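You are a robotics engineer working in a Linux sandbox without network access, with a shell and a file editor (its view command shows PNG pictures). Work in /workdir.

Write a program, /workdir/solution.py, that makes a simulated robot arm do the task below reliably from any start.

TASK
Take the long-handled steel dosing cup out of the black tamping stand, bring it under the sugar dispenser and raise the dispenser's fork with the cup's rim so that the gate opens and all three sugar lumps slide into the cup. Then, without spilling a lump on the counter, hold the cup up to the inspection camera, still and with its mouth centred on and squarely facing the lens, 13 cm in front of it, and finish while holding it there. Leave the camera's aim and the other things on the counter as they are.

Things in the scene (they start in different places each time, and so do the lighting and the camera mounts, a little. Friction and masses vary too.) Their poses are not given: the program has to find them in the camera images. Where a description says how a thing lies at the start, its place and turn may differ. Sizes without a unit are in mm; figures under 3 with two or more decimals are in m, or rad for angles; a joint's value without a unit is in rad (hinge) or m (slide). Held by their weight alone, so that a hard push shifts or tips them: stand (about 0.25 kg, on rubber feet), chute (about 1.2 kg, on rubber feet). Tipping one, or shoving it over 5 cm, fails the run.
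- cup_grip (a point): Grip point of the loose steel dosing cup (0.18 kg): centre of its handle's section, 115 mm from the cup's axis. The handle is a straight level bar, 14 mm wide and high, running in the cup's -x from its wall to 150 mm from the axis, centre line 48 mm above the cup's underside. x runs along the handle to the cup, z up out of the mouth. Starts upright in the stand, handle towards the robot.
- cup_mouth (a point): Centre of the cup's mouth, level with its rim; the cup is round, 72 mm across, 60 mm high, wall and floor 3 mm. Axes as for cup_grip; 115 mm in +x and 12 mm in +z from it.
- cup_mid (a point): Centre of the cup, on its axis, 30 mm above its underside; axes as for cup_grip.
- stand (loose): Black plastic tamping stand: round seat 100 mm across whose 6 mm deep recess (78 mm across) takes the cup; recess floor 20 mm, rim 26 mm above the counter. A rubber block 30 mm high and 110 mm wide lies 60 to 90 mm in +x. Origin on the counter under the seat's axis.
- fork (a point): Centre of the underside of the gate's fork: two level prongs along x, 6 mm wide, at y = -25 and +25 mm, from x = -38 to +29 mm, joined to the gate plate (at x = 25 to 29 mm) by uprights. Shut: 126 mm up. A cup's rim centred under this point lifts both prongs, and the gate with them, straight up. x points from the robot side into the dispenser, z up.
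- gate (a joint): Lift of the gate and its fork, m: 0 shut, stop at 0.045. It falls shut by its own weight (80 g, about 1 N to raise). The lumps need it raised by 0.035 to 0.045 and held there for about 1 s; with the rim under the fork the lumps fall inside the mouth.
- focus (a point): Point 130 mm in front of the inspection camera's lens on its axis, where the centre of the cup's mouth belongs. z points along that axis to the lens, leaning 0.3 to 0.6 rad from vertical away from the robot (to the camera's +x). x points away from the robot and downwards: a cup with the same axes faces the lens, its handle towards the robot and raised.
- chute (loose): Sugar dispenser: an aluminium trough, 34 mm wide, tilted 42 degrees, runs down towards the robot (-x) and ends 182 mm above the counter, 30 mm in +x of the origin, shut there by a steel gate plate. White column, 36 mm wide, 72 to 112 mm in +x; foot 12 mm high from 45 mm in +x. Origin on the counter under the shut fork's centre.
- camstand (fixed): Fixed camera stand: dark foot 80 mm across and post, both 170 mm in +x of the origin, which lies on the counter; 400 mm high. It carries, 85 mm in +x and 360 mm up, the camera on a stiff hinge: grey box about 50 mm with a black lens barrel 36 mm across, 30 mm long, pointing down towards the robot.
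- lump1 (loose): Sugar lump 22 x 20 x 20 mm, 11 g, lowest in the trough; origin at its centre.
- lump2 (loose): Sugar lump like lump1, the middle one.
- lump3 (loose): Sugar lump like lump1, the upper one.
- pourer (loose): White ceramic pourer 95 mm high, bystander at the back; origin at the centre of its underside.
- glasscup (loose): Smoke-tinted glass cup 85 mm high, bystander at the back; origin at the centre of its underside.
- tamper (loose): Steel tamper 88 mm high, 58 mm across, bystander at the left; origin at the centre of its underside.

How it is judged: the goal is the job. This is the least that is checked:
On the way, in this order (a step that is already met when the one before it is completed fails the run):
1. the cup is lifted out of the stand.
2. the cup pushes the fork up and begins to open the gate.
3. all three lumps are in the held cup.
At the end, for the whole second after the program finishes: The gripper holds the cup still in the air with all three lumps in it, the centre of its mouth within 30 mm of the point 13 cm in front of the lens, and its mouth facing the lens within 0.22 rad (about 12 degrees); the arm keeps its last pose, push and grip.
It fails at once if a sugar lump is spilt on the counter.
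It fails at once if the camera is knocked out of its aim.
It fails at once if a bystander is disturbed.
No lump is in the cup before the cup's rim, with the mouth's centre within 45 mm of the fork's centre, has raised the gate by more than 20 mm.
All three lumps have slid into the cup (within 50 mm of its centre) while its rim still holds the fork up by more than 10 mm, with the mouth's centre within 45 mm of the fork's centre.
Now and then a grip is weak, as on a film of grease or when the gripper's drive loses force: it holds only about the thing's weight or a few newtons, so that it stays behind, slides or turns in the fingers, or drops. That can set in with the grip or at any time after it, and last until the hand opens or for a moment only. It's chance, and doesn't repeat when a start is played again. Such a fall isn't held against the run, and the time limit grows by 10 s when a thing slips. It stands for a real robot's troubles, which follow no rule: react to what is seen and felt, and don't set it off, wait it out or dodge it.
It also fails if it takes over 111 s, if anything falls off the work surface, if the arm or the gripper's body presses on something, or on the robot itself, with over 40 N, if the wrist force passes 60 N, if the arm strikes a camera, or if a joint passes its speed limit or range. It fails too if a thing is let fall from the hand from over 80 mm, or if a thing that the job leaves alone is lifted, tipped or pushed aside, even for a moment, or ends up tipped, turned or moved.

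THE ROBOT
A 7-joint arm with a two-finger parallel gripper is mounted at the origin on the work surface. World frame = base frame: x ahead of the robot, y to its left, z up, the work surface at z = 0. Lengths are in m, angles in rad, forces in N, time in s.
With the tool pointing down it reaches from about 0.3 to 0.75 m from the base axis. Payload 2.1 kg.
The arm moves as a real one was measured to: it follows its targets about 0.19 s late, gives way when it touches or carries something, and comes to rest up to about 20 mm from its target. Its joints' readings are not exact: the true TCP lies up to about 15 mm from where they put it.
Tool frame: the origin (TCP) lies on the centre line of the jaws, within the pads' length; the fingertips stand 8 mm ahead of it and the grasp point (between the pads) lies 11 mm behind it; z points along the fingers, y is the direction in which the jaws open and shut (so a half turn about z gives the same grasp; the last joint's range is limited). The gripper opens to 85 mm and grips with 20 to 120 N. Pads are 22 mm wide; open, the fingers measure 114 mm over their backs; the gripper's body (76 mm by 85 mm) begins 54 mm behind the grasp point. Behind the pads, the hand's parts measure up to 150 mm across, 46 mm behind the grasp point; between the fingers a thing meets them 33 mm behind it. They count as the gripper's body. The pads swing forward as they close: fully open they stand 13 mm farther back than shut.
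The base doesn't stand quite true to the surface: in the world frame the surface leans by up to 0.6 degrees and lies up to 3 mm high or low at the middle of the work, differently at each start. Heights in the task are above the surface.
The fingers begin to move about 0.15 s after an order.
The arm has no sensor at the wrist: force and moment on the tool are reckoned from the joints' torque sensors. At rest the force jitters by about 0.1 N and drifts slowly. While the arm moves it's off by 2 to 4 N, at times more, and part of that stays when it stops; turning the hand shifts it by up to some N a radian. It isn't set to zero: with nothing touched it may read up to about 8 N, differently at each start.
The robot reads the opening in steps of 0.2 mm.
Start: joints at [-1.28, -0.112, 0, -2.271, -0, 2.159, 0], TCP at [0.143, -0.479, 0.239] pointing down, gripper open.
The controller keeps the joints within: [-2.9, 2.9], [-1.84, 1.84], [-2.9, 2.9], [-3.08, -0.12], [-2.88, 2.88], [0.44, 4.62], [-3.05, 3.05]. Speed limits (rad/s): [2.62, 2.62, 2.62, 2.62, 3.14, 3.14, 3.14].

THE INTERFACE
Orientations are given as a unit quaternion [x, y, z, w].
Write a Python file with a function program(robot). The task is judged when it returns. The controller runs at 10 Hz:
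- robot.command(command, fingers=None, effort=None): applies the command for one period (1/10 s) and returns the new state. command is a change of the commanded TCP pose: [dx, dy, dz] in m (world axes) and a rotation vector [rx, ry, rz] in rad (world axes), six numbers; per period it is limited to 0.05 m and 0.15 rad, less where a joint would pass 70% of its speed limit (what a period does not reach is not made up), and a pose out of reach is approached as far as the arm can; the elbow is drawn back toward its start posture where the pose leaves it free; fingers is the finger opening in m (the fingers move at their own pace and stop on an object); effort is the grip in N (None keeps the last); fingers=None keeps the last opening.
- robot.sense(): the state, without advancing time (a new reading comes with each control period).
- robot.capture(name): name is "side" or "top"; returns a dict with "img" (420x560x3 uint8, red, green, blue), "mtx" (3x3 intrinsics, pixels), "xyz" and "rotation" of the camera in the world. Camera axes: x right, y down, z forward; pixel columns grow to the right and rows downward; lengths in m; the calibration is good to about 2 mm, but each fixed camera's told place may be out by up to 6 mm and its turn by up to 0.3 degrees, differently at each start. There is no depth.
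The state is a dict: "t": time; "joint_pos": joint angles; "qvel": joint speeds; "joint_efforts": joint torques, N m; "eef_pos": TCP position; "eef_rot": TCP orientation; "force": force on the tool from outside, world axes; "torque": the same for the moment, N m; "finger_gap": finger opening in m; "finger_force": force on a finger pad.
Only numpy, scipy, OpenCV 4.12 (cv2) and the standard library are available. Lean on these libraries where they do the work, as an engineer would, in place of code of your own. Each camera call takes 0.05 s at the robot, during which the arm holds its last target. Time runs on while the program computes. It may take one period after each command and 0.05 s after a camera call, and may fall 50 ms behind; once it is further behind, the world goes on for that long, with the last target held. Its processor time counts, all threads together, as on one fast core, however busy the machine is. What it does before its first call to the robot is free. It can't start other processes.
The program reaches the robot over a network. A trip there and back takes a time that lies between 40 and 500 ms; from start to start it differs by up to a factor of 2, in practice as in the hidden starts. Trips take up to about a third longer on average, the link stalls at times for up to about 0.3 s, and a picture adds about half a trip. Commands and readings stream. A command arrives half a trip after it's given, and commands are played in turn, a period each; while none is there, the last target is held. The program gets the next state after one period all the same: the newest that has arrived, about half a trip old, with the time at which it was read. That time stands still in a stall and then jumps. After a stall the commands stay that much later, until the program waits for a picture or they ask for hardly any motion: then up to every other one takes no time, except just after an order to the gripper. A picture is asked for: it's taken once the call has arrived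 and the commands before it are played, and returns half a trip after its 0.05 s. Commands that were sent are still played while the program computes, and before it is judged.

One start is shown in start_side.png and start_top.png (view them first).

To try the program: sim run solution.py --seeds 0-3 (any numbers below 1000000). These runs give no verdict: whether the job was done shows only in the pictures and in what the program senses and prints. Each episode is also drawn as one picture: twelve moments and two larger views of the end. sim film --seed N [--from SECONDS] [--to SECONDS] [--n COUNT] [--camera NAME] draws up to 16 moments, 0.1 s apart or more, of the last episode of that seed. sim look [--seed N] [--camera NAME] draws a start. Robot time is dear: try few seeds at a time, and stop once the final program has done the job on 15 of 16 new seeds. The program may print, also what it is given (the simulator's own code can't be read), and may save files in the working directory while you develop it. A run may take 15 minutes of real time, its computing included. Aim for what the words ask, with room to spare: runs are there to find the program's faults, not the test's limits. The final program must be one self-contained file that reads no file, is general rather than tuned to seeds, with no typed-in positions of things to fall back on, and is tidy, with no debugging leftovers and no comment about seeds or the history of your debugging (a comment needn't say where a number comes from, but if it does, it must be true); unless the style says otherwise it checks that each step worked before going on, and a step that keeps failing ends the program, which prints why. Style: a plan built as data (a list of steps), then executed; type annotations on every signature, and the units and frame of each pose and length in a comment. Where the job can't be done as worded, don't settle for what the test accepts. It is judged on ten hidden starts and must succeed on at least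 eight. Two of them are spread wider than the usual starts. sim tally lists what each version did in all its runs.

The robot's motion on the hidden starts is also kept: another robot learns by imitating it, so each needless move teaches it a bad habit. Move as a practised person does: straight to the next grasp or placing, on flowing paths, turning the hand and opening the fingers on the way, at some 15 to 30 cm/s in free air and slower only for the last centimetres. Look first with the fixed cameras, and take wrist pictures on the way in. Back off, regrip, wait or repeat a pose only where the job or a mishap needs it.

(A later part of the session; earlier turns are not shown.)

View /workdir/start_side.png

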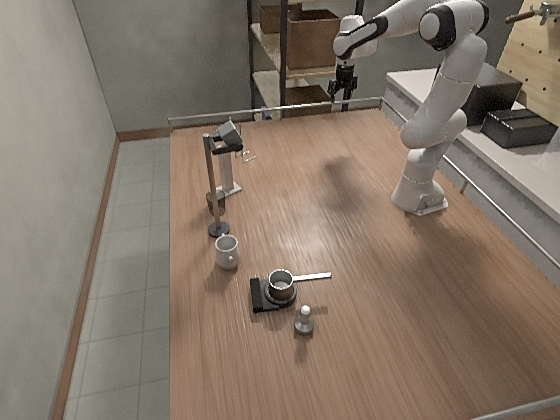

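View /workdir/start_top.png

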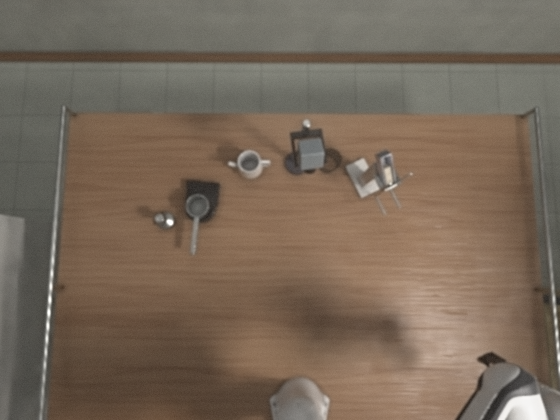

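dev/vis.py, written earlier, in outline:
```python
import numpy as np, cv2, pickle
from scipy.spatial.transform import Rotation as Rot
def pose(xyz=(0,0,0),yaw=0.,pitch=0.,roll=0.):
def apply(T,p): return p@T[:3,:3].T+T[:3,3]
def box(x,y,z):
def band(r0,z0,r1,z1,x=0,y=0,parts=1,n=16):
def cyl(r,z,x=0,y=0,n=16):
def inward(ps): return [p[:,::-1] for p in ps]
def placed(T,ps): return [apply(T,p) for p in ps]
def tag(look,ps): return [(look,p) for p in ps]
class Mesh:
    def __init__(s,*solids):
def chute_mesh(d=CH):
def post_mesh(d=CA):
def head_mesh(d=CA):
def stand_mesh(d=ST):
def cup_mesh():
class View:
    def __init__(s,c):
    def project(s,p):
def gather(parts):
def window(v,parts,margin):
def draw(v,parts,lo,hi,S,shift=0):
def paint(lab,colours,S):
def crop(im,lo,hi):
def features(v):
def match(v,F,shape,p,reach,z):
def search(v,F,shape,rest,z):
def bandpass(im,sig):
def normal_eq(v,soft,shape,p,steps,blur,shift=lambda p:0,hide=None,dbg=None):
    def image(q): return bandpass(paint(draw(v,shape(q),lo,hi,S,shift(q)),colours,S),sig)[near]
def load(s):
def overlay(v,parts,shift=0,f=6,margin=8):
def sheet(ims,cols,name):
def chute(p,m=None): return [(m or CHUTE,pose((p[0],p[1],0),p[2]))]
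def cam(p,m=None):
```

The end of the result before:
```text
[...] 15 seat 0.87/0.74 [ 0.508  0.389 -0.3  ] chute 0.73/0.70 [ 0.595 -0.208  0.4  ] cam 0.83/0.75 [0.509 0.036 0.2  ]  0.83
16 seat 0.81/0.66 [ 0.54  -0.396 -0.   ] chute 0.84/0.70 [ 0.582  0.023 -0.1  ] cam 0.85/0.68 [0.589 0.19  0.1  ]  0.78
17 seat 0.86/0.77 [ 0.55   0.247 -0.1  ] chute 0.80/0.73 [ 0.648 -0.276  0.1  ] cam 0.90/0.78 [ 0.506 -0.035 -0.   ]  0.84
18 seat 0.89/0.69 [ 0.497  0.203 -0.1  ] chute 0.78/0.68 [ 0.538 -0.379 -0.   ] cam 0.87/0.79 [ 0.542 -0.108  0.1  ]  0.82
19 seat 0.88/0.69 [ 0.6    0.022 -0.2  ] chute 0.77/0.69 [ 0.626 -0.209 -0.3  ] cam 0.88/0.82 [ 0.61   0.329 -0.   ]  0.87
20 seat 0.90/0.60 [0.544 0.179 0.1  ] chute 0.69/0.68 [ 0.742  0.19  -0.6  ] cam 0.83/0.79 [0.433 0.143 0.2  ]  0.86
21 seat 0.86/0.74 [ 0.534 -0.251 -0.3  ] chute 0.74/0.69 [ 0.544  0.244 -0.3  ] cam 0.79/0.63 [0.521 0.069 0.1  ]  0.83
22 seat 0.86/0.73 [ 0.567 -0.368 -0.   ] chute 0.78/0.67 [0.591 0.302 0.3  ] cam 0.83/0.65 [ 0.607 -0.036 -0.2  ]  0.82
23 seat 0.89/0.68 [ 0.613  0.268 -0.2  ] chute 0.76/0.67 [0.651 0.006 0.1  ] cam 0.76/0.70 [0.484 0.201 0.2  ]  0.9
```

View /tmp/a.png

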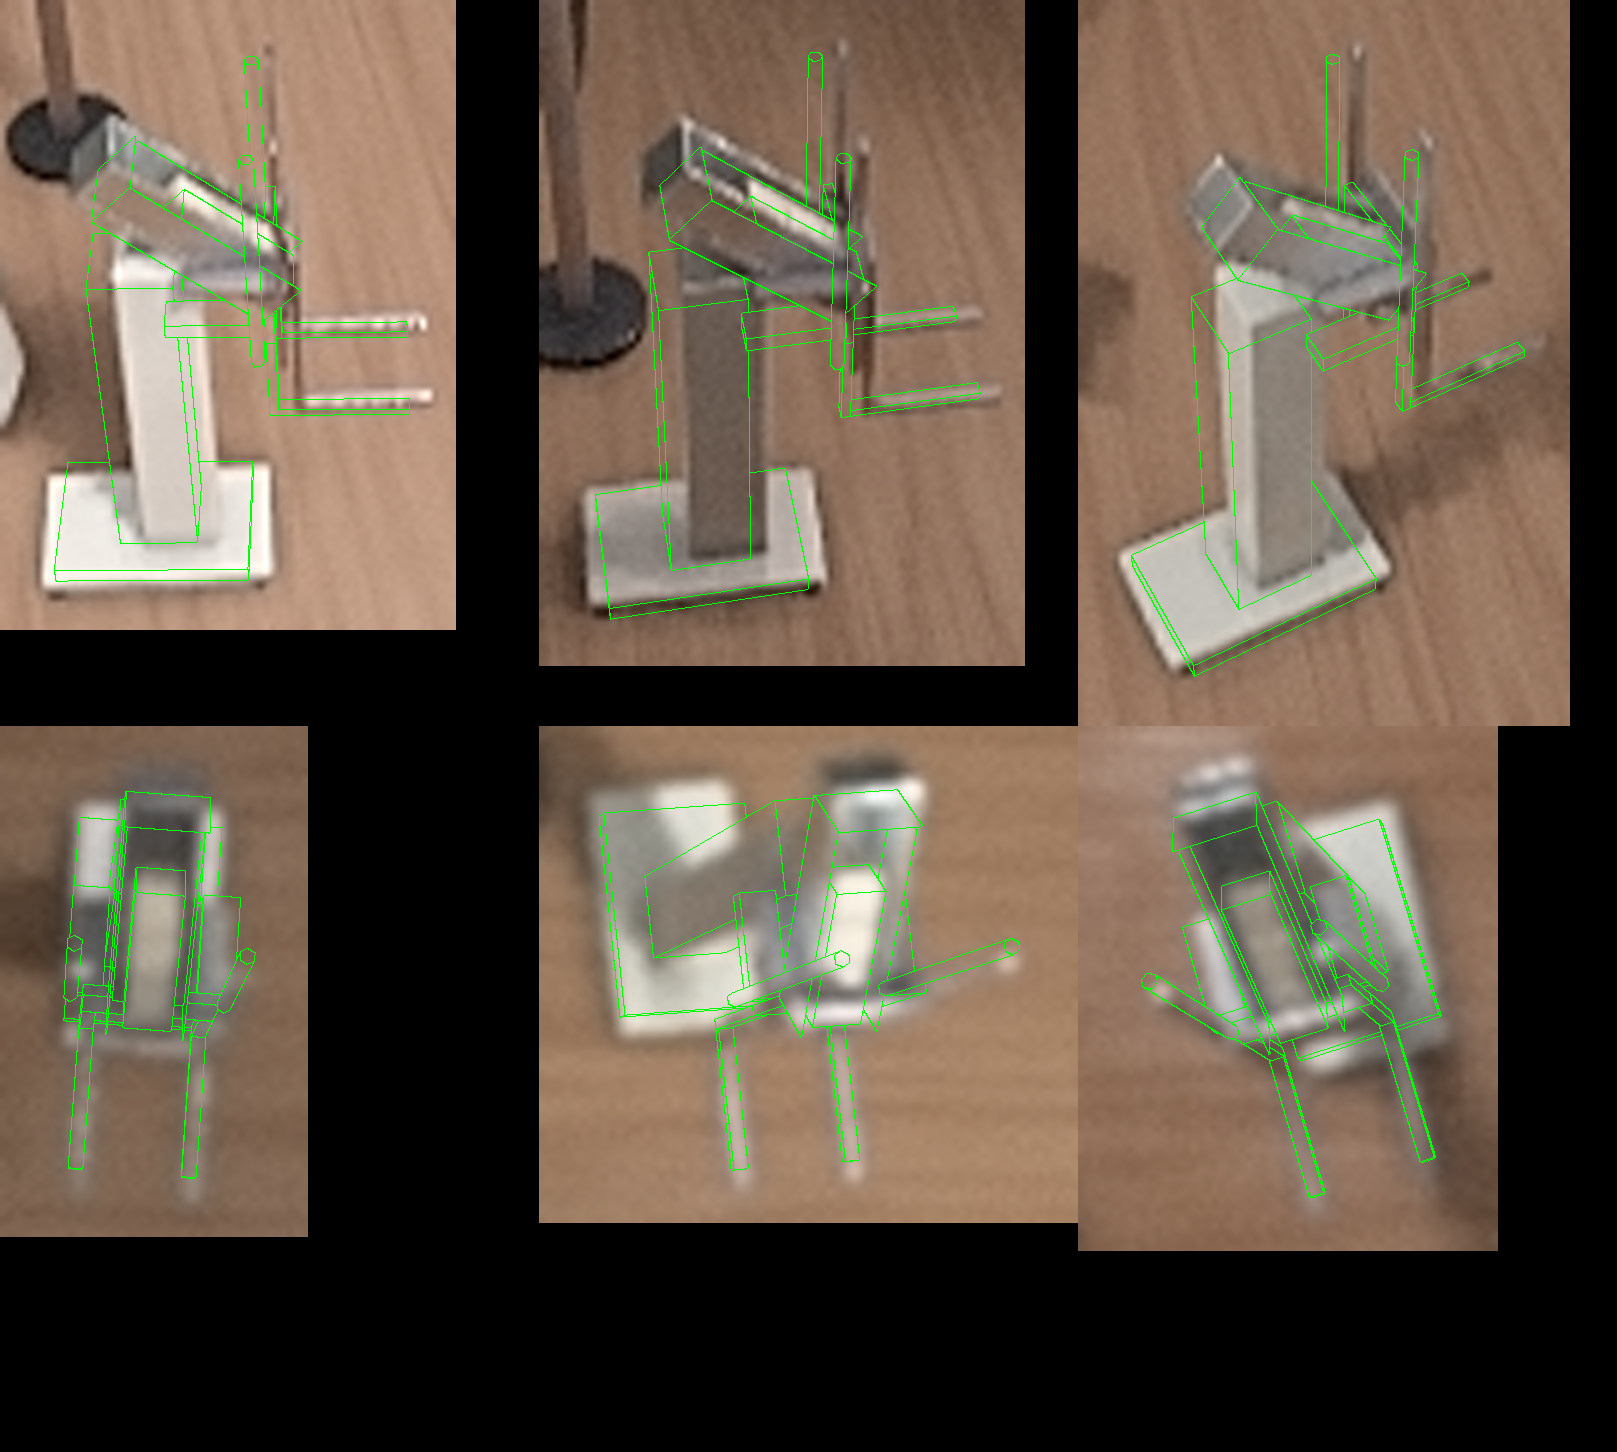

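```bash
cd /workdir; cat > dev/t2.py <<'E'
import sys,time; sys.path.insert(0,'dev')
import vis
from vis import *
np.set_printoptions(precision=3,suppress=True,linewidth=200)
R=pickle.load(open('data/coarse.pkl','rb'))
which=sys.argv[1]
if which=='chute':
    D=dict(CH); D.update(fx=158,tl=120,cz=215,bz0=205,bz1=211,gz1=235,rz1=305,rx=30); seeds=[2,4,5,6,12,19,21,22,23,8,11]; 
    shp=lambda p,d:chute(p,chute_mesh(d)); n0=3
elif which=='cam':
    D=dict(CA); seeds=[0,5,6,7,9,12,13,16,19,21,22,4,17]; shp=lambda p,d:cam(p,(post_mesh(d),head_mesh(d))); n0=4
else:
    D=dict(ST); seeds=[2,4,5,8,11,15,17,18,20,23,14]; shp=lambda p,d:seat(p,stand_mesh(d)); n0=4
keys=list(D); dv=np.array([D[k] for k in keys],float); d0=dv.copy()
V={s:load(s) for s in seeds}; P={s:np.r_[R[s,which],0,0] for s in seeds}
n=n0+2; st=np.r_[.0015,.0015,.02,[.03]*(n0-3),.5,.5]
for it,(blur,free) in enumerate([(2,0)]*4+[(1.3,0)]*3+[(1.3,1)]*6+[(.7,1)]*12):
    N=n*len(seeds)+len(keys); H=np.zeros((N,N)); g=np.zeros(N); Q=[]
    for i,s in enumerate(seeds):
        idx=np.r_[i*n:(i+1)*n,N-len(keys):N]; p=np.r_[P[s],dv]
        shape=lambda p:shp(p[:n0],dict(zip(keys,p[n:])))
        for v,soft,shift in ((V[s][0],.9,lambda p:0),(V[s][1],.3,lambda p:p[n0:n])):
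            h,b,q=normal_eq(v,soft,shape,p,np.r_[st,np.full(len(keys),1.5*free)],blur,shift); H[np.ix_(idx,idx)]+=h; g[idx]+=b; Q.append(q)
    H+=np.diag(np.r_[np.tile(1/st**2*.02,len(seeds)),np.full(len(keys),.05)])
    d=np.linalg.solve(H,g)*1.3
    for i,s in enumerate(seeds): P[s]+=np.clip(d[i*n:(i+1)*n],-3*st,3*st)
    dv+=np.clip(d[-len(keys):],-3,3)
    if it%6==0: print(it,np.mean(Q[::2]),np.mean(Q[1::2]))
sd=np.sqrt(np.diag(np.linalg.inv(H)))
print(which,', '.join(f'{k}={v:.1f}(±{e:.1f})' for k,v,e in zip(keys,dv,sd[-len(keys):])))
for i,s in enumerate(seeds): print(s,P[s],np.array(Q[2*i:2*i+2]))
D=dict(zip(keys,dv)); ims=[]
ss={'chute':(5,6,22),'cam':(12,7,9),'seat':(2,8,15)}[which]
for s in ss: ims.append(overlay(V[s][1],shp(P[s],D),P[s][n0:],f=4 if which=='cam' else 6))
for s in ss: ims.append(overlay(V[s][0],shp(P[s],D),f=7))
sheet(ims,3,f'/tmp/{which}.png')
E
export OMP_NUM_THREADS=1; for w in chute cam seat; do python3 dev/t2.py $w > /tmp/$w.txt 2>&1 & done; wait; cat /tmp/chute.txt /tmp/cam.txt /tmp/seat.txt
```

View /tmp/chute.png

View /tmp/cam.png

View /tmp/seat.png

```text
0 0.6498118642598387 0.432913617855975
6 0.7112976199092803 0.6317580918250832
12 0.7741420356953472 0.7121341530397847
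18 0.7609150233669596 0.6625078141332051
24 0.7621633364804367 0.6644667844778097
chute fx=163.6(±0.2), fy=35.1(±0.1), fz=-1.9(±0.6), cz=215.6(±0.5), tl=125.7(±0.2), tw=16.9(±0.1), th=24.8(±0.2), tb=3.1(±0.3), ly=9.0(±0.1), l0=17.5(±0.2), bx0=31.7(±0.9), bx1=80.6(±0.4), by0=17.9(±0.4), by1=30.1(±0.2), bz0=211.0(±0.7), bz1=218.8(±0.5), rx=34.4(±0.1), ry=31.3(±0.2), rz0=168.4(±1.1), rz1=302.5(±0.5), gz0=186.6(±1.0), gz1=229.4(±0.8), gy=27.9(±0.4), pz=134.2(±0.3), rr=2.9(±0.2)
2 [ 0.61  -0.04  -0.537  0.118  2.379] [0.878 0.729]
4 [ 0.6   -0.027  0.239 -0.488 -0.5  ] [0.75  0.638]
5 [ 0.625  0.247 -0.138  0.328  1.404] [0.79  0.728]
6 [ 0.602  0.269 -0.051  0.057  1.174] [0.754 0.749]
12 [ 0.582  0.023 -0.007 -1.235 -0.936] [0.831 0.677]
19 [ 0.616 -0.205 -0.272  0.16   0.448] [0.802 0.629]
21 [ 0.533  0.245 -0.301  2.626 -0.998] [0.726 0.745]
22 [0.581 0.298 0.262 0.994 0.818] [0.7   0.775]
23 [ 0.64   0.007  0.131 -0.197 -0.257] [0.823 0.627]
8 [ 0.58  -0.303  0.128  0.246 -0.849] [0.66  0.454]
11 [ 0.637 -0.228 -0.448 -3.278  0.392] [0.671 0.559]
0 0.6779129780866385 0.4418658940983521
6 0.7231171353660414 0.5500714095920637
12 0.903725440288479 0.6635411784605552
18 0.8807919784315246 0.6273133130654757
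24 0.8804624104285329 0.6321367126901699
cam fz=11.7(±0.4), pr=8.3(±0.1), pz=399.4(±0.2), ax0=73.5(±0.2), ax1=161.9(±0.1), ay0=32.3(±0.1), ay1=39.5(±0.1), az0=352.7(±0.2), az1=369.9(±0.2), cx0=148.6(±0.1), sy=10.4(±0.7), hx=24.1(±0.2), hy=26.7(±0.1), hz0=2.4(±0.2), hz1=55.4(±0.2), bz=-25.7(±0.2), hx0=-23.3(±0.2)
0 [ 0.562  0.316 -0.199  0.514  2.669 -0.485] [0.861 0.561]
5 [ 0.573 -0.073 -0.106  0.249 -0.818  1.74 ] [0.805 0.538]
6 [0.587 0.073 0.143 0.504 0.519 0.391] [0.921 0.665]
7 [ 0.52   0.329 -0.081  0.431 -0.177  0.662] [0.89  0.695]
9 [ 0.581  0.345 -0.183  0.396  1.979  3.819] [0.852 0.631]
12 [ 0.486  0.428  0.007  0.331 -1.149 -0.732] [0.858 0.781]
13 [ 0.618  0.271  0.12   0.295  3.479 -1.556] [0.872 0.294]
16 [ 0.584  0.192  0.065  0.463 -2.677 -0.113] [0.925 0.715]
19 [ 0.607  0.33  -0.025  0.414 -0.566 -0.561] [0.884 0.682]
21 [0.512 0.07  0.069 0.353 3.135 0.145] [0.909 0.732]
22 [ 0.604 -0.039 -0.179  0.452  0.113  1.053] [0.867 0.709]
4 [ 0.607 -0.327 -0.025  0.42  -0.942 -0.129] [0.895 0.715]
17 [ 0.501 -0.042  0.051  0.531 -2.311 -1.61 ] [0.907 0.501]
0 0.7598688265512169 0.612001002281189
6 0.8323038976073015 0.8050664193387658
12 0.8328082967674493 0.8075410977944951
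18 0.8253862560500227 0.7585846007007618
24 0.8251241750591277 0.7579754311651836
seat px0=10.0(±0.6), px1=90.7(±0.4), py=54.9(±0.2), pz=13.2(±0.5), sz=1.6(±0.3), bz=8.6(±0.8)
2 [ 0.485  0.337 -0.213  0.188 -0.134  1.312] [0.813 0.831]
4 [ 0.615  0.266 -0.185  0.167  0.13  -1.388] [0.782 0.721]
5 [ 0.571 -0.33  -0.112 -0.041 -1.488  1.669] [0.887 0.696]
8 [ 0.584  0.27   0.156 -0.111  1.179 -1.011] [0.851 0.896]
11 [ 0.456  0.217 -0.223  0.053 -3.73   0.984] [0.884 0.843]
15 [ 0.511  0.387 -0.219 -0.051  0.652  0.325] [0.839 0.753]
17 [ 0.552  0.247 -0.068  0.01  -2.181 -2.336] [0.8   0.685]
18 [ 0.496  0.201 -0.208  0.092  0.891  0.97 ] [0.779 0.699]
20 [ 0.545  0.183  0.012  0.126 -1.476  0.74 ] [0.872 0.818]
23 [ 0.615  0.266 -0.19   0.012  0.287 -0.718] [0.841 0.738]
14 [ 0.554 -0.093  0.191  0.06  -2.078 -0.824] [0.727 0.656]
```

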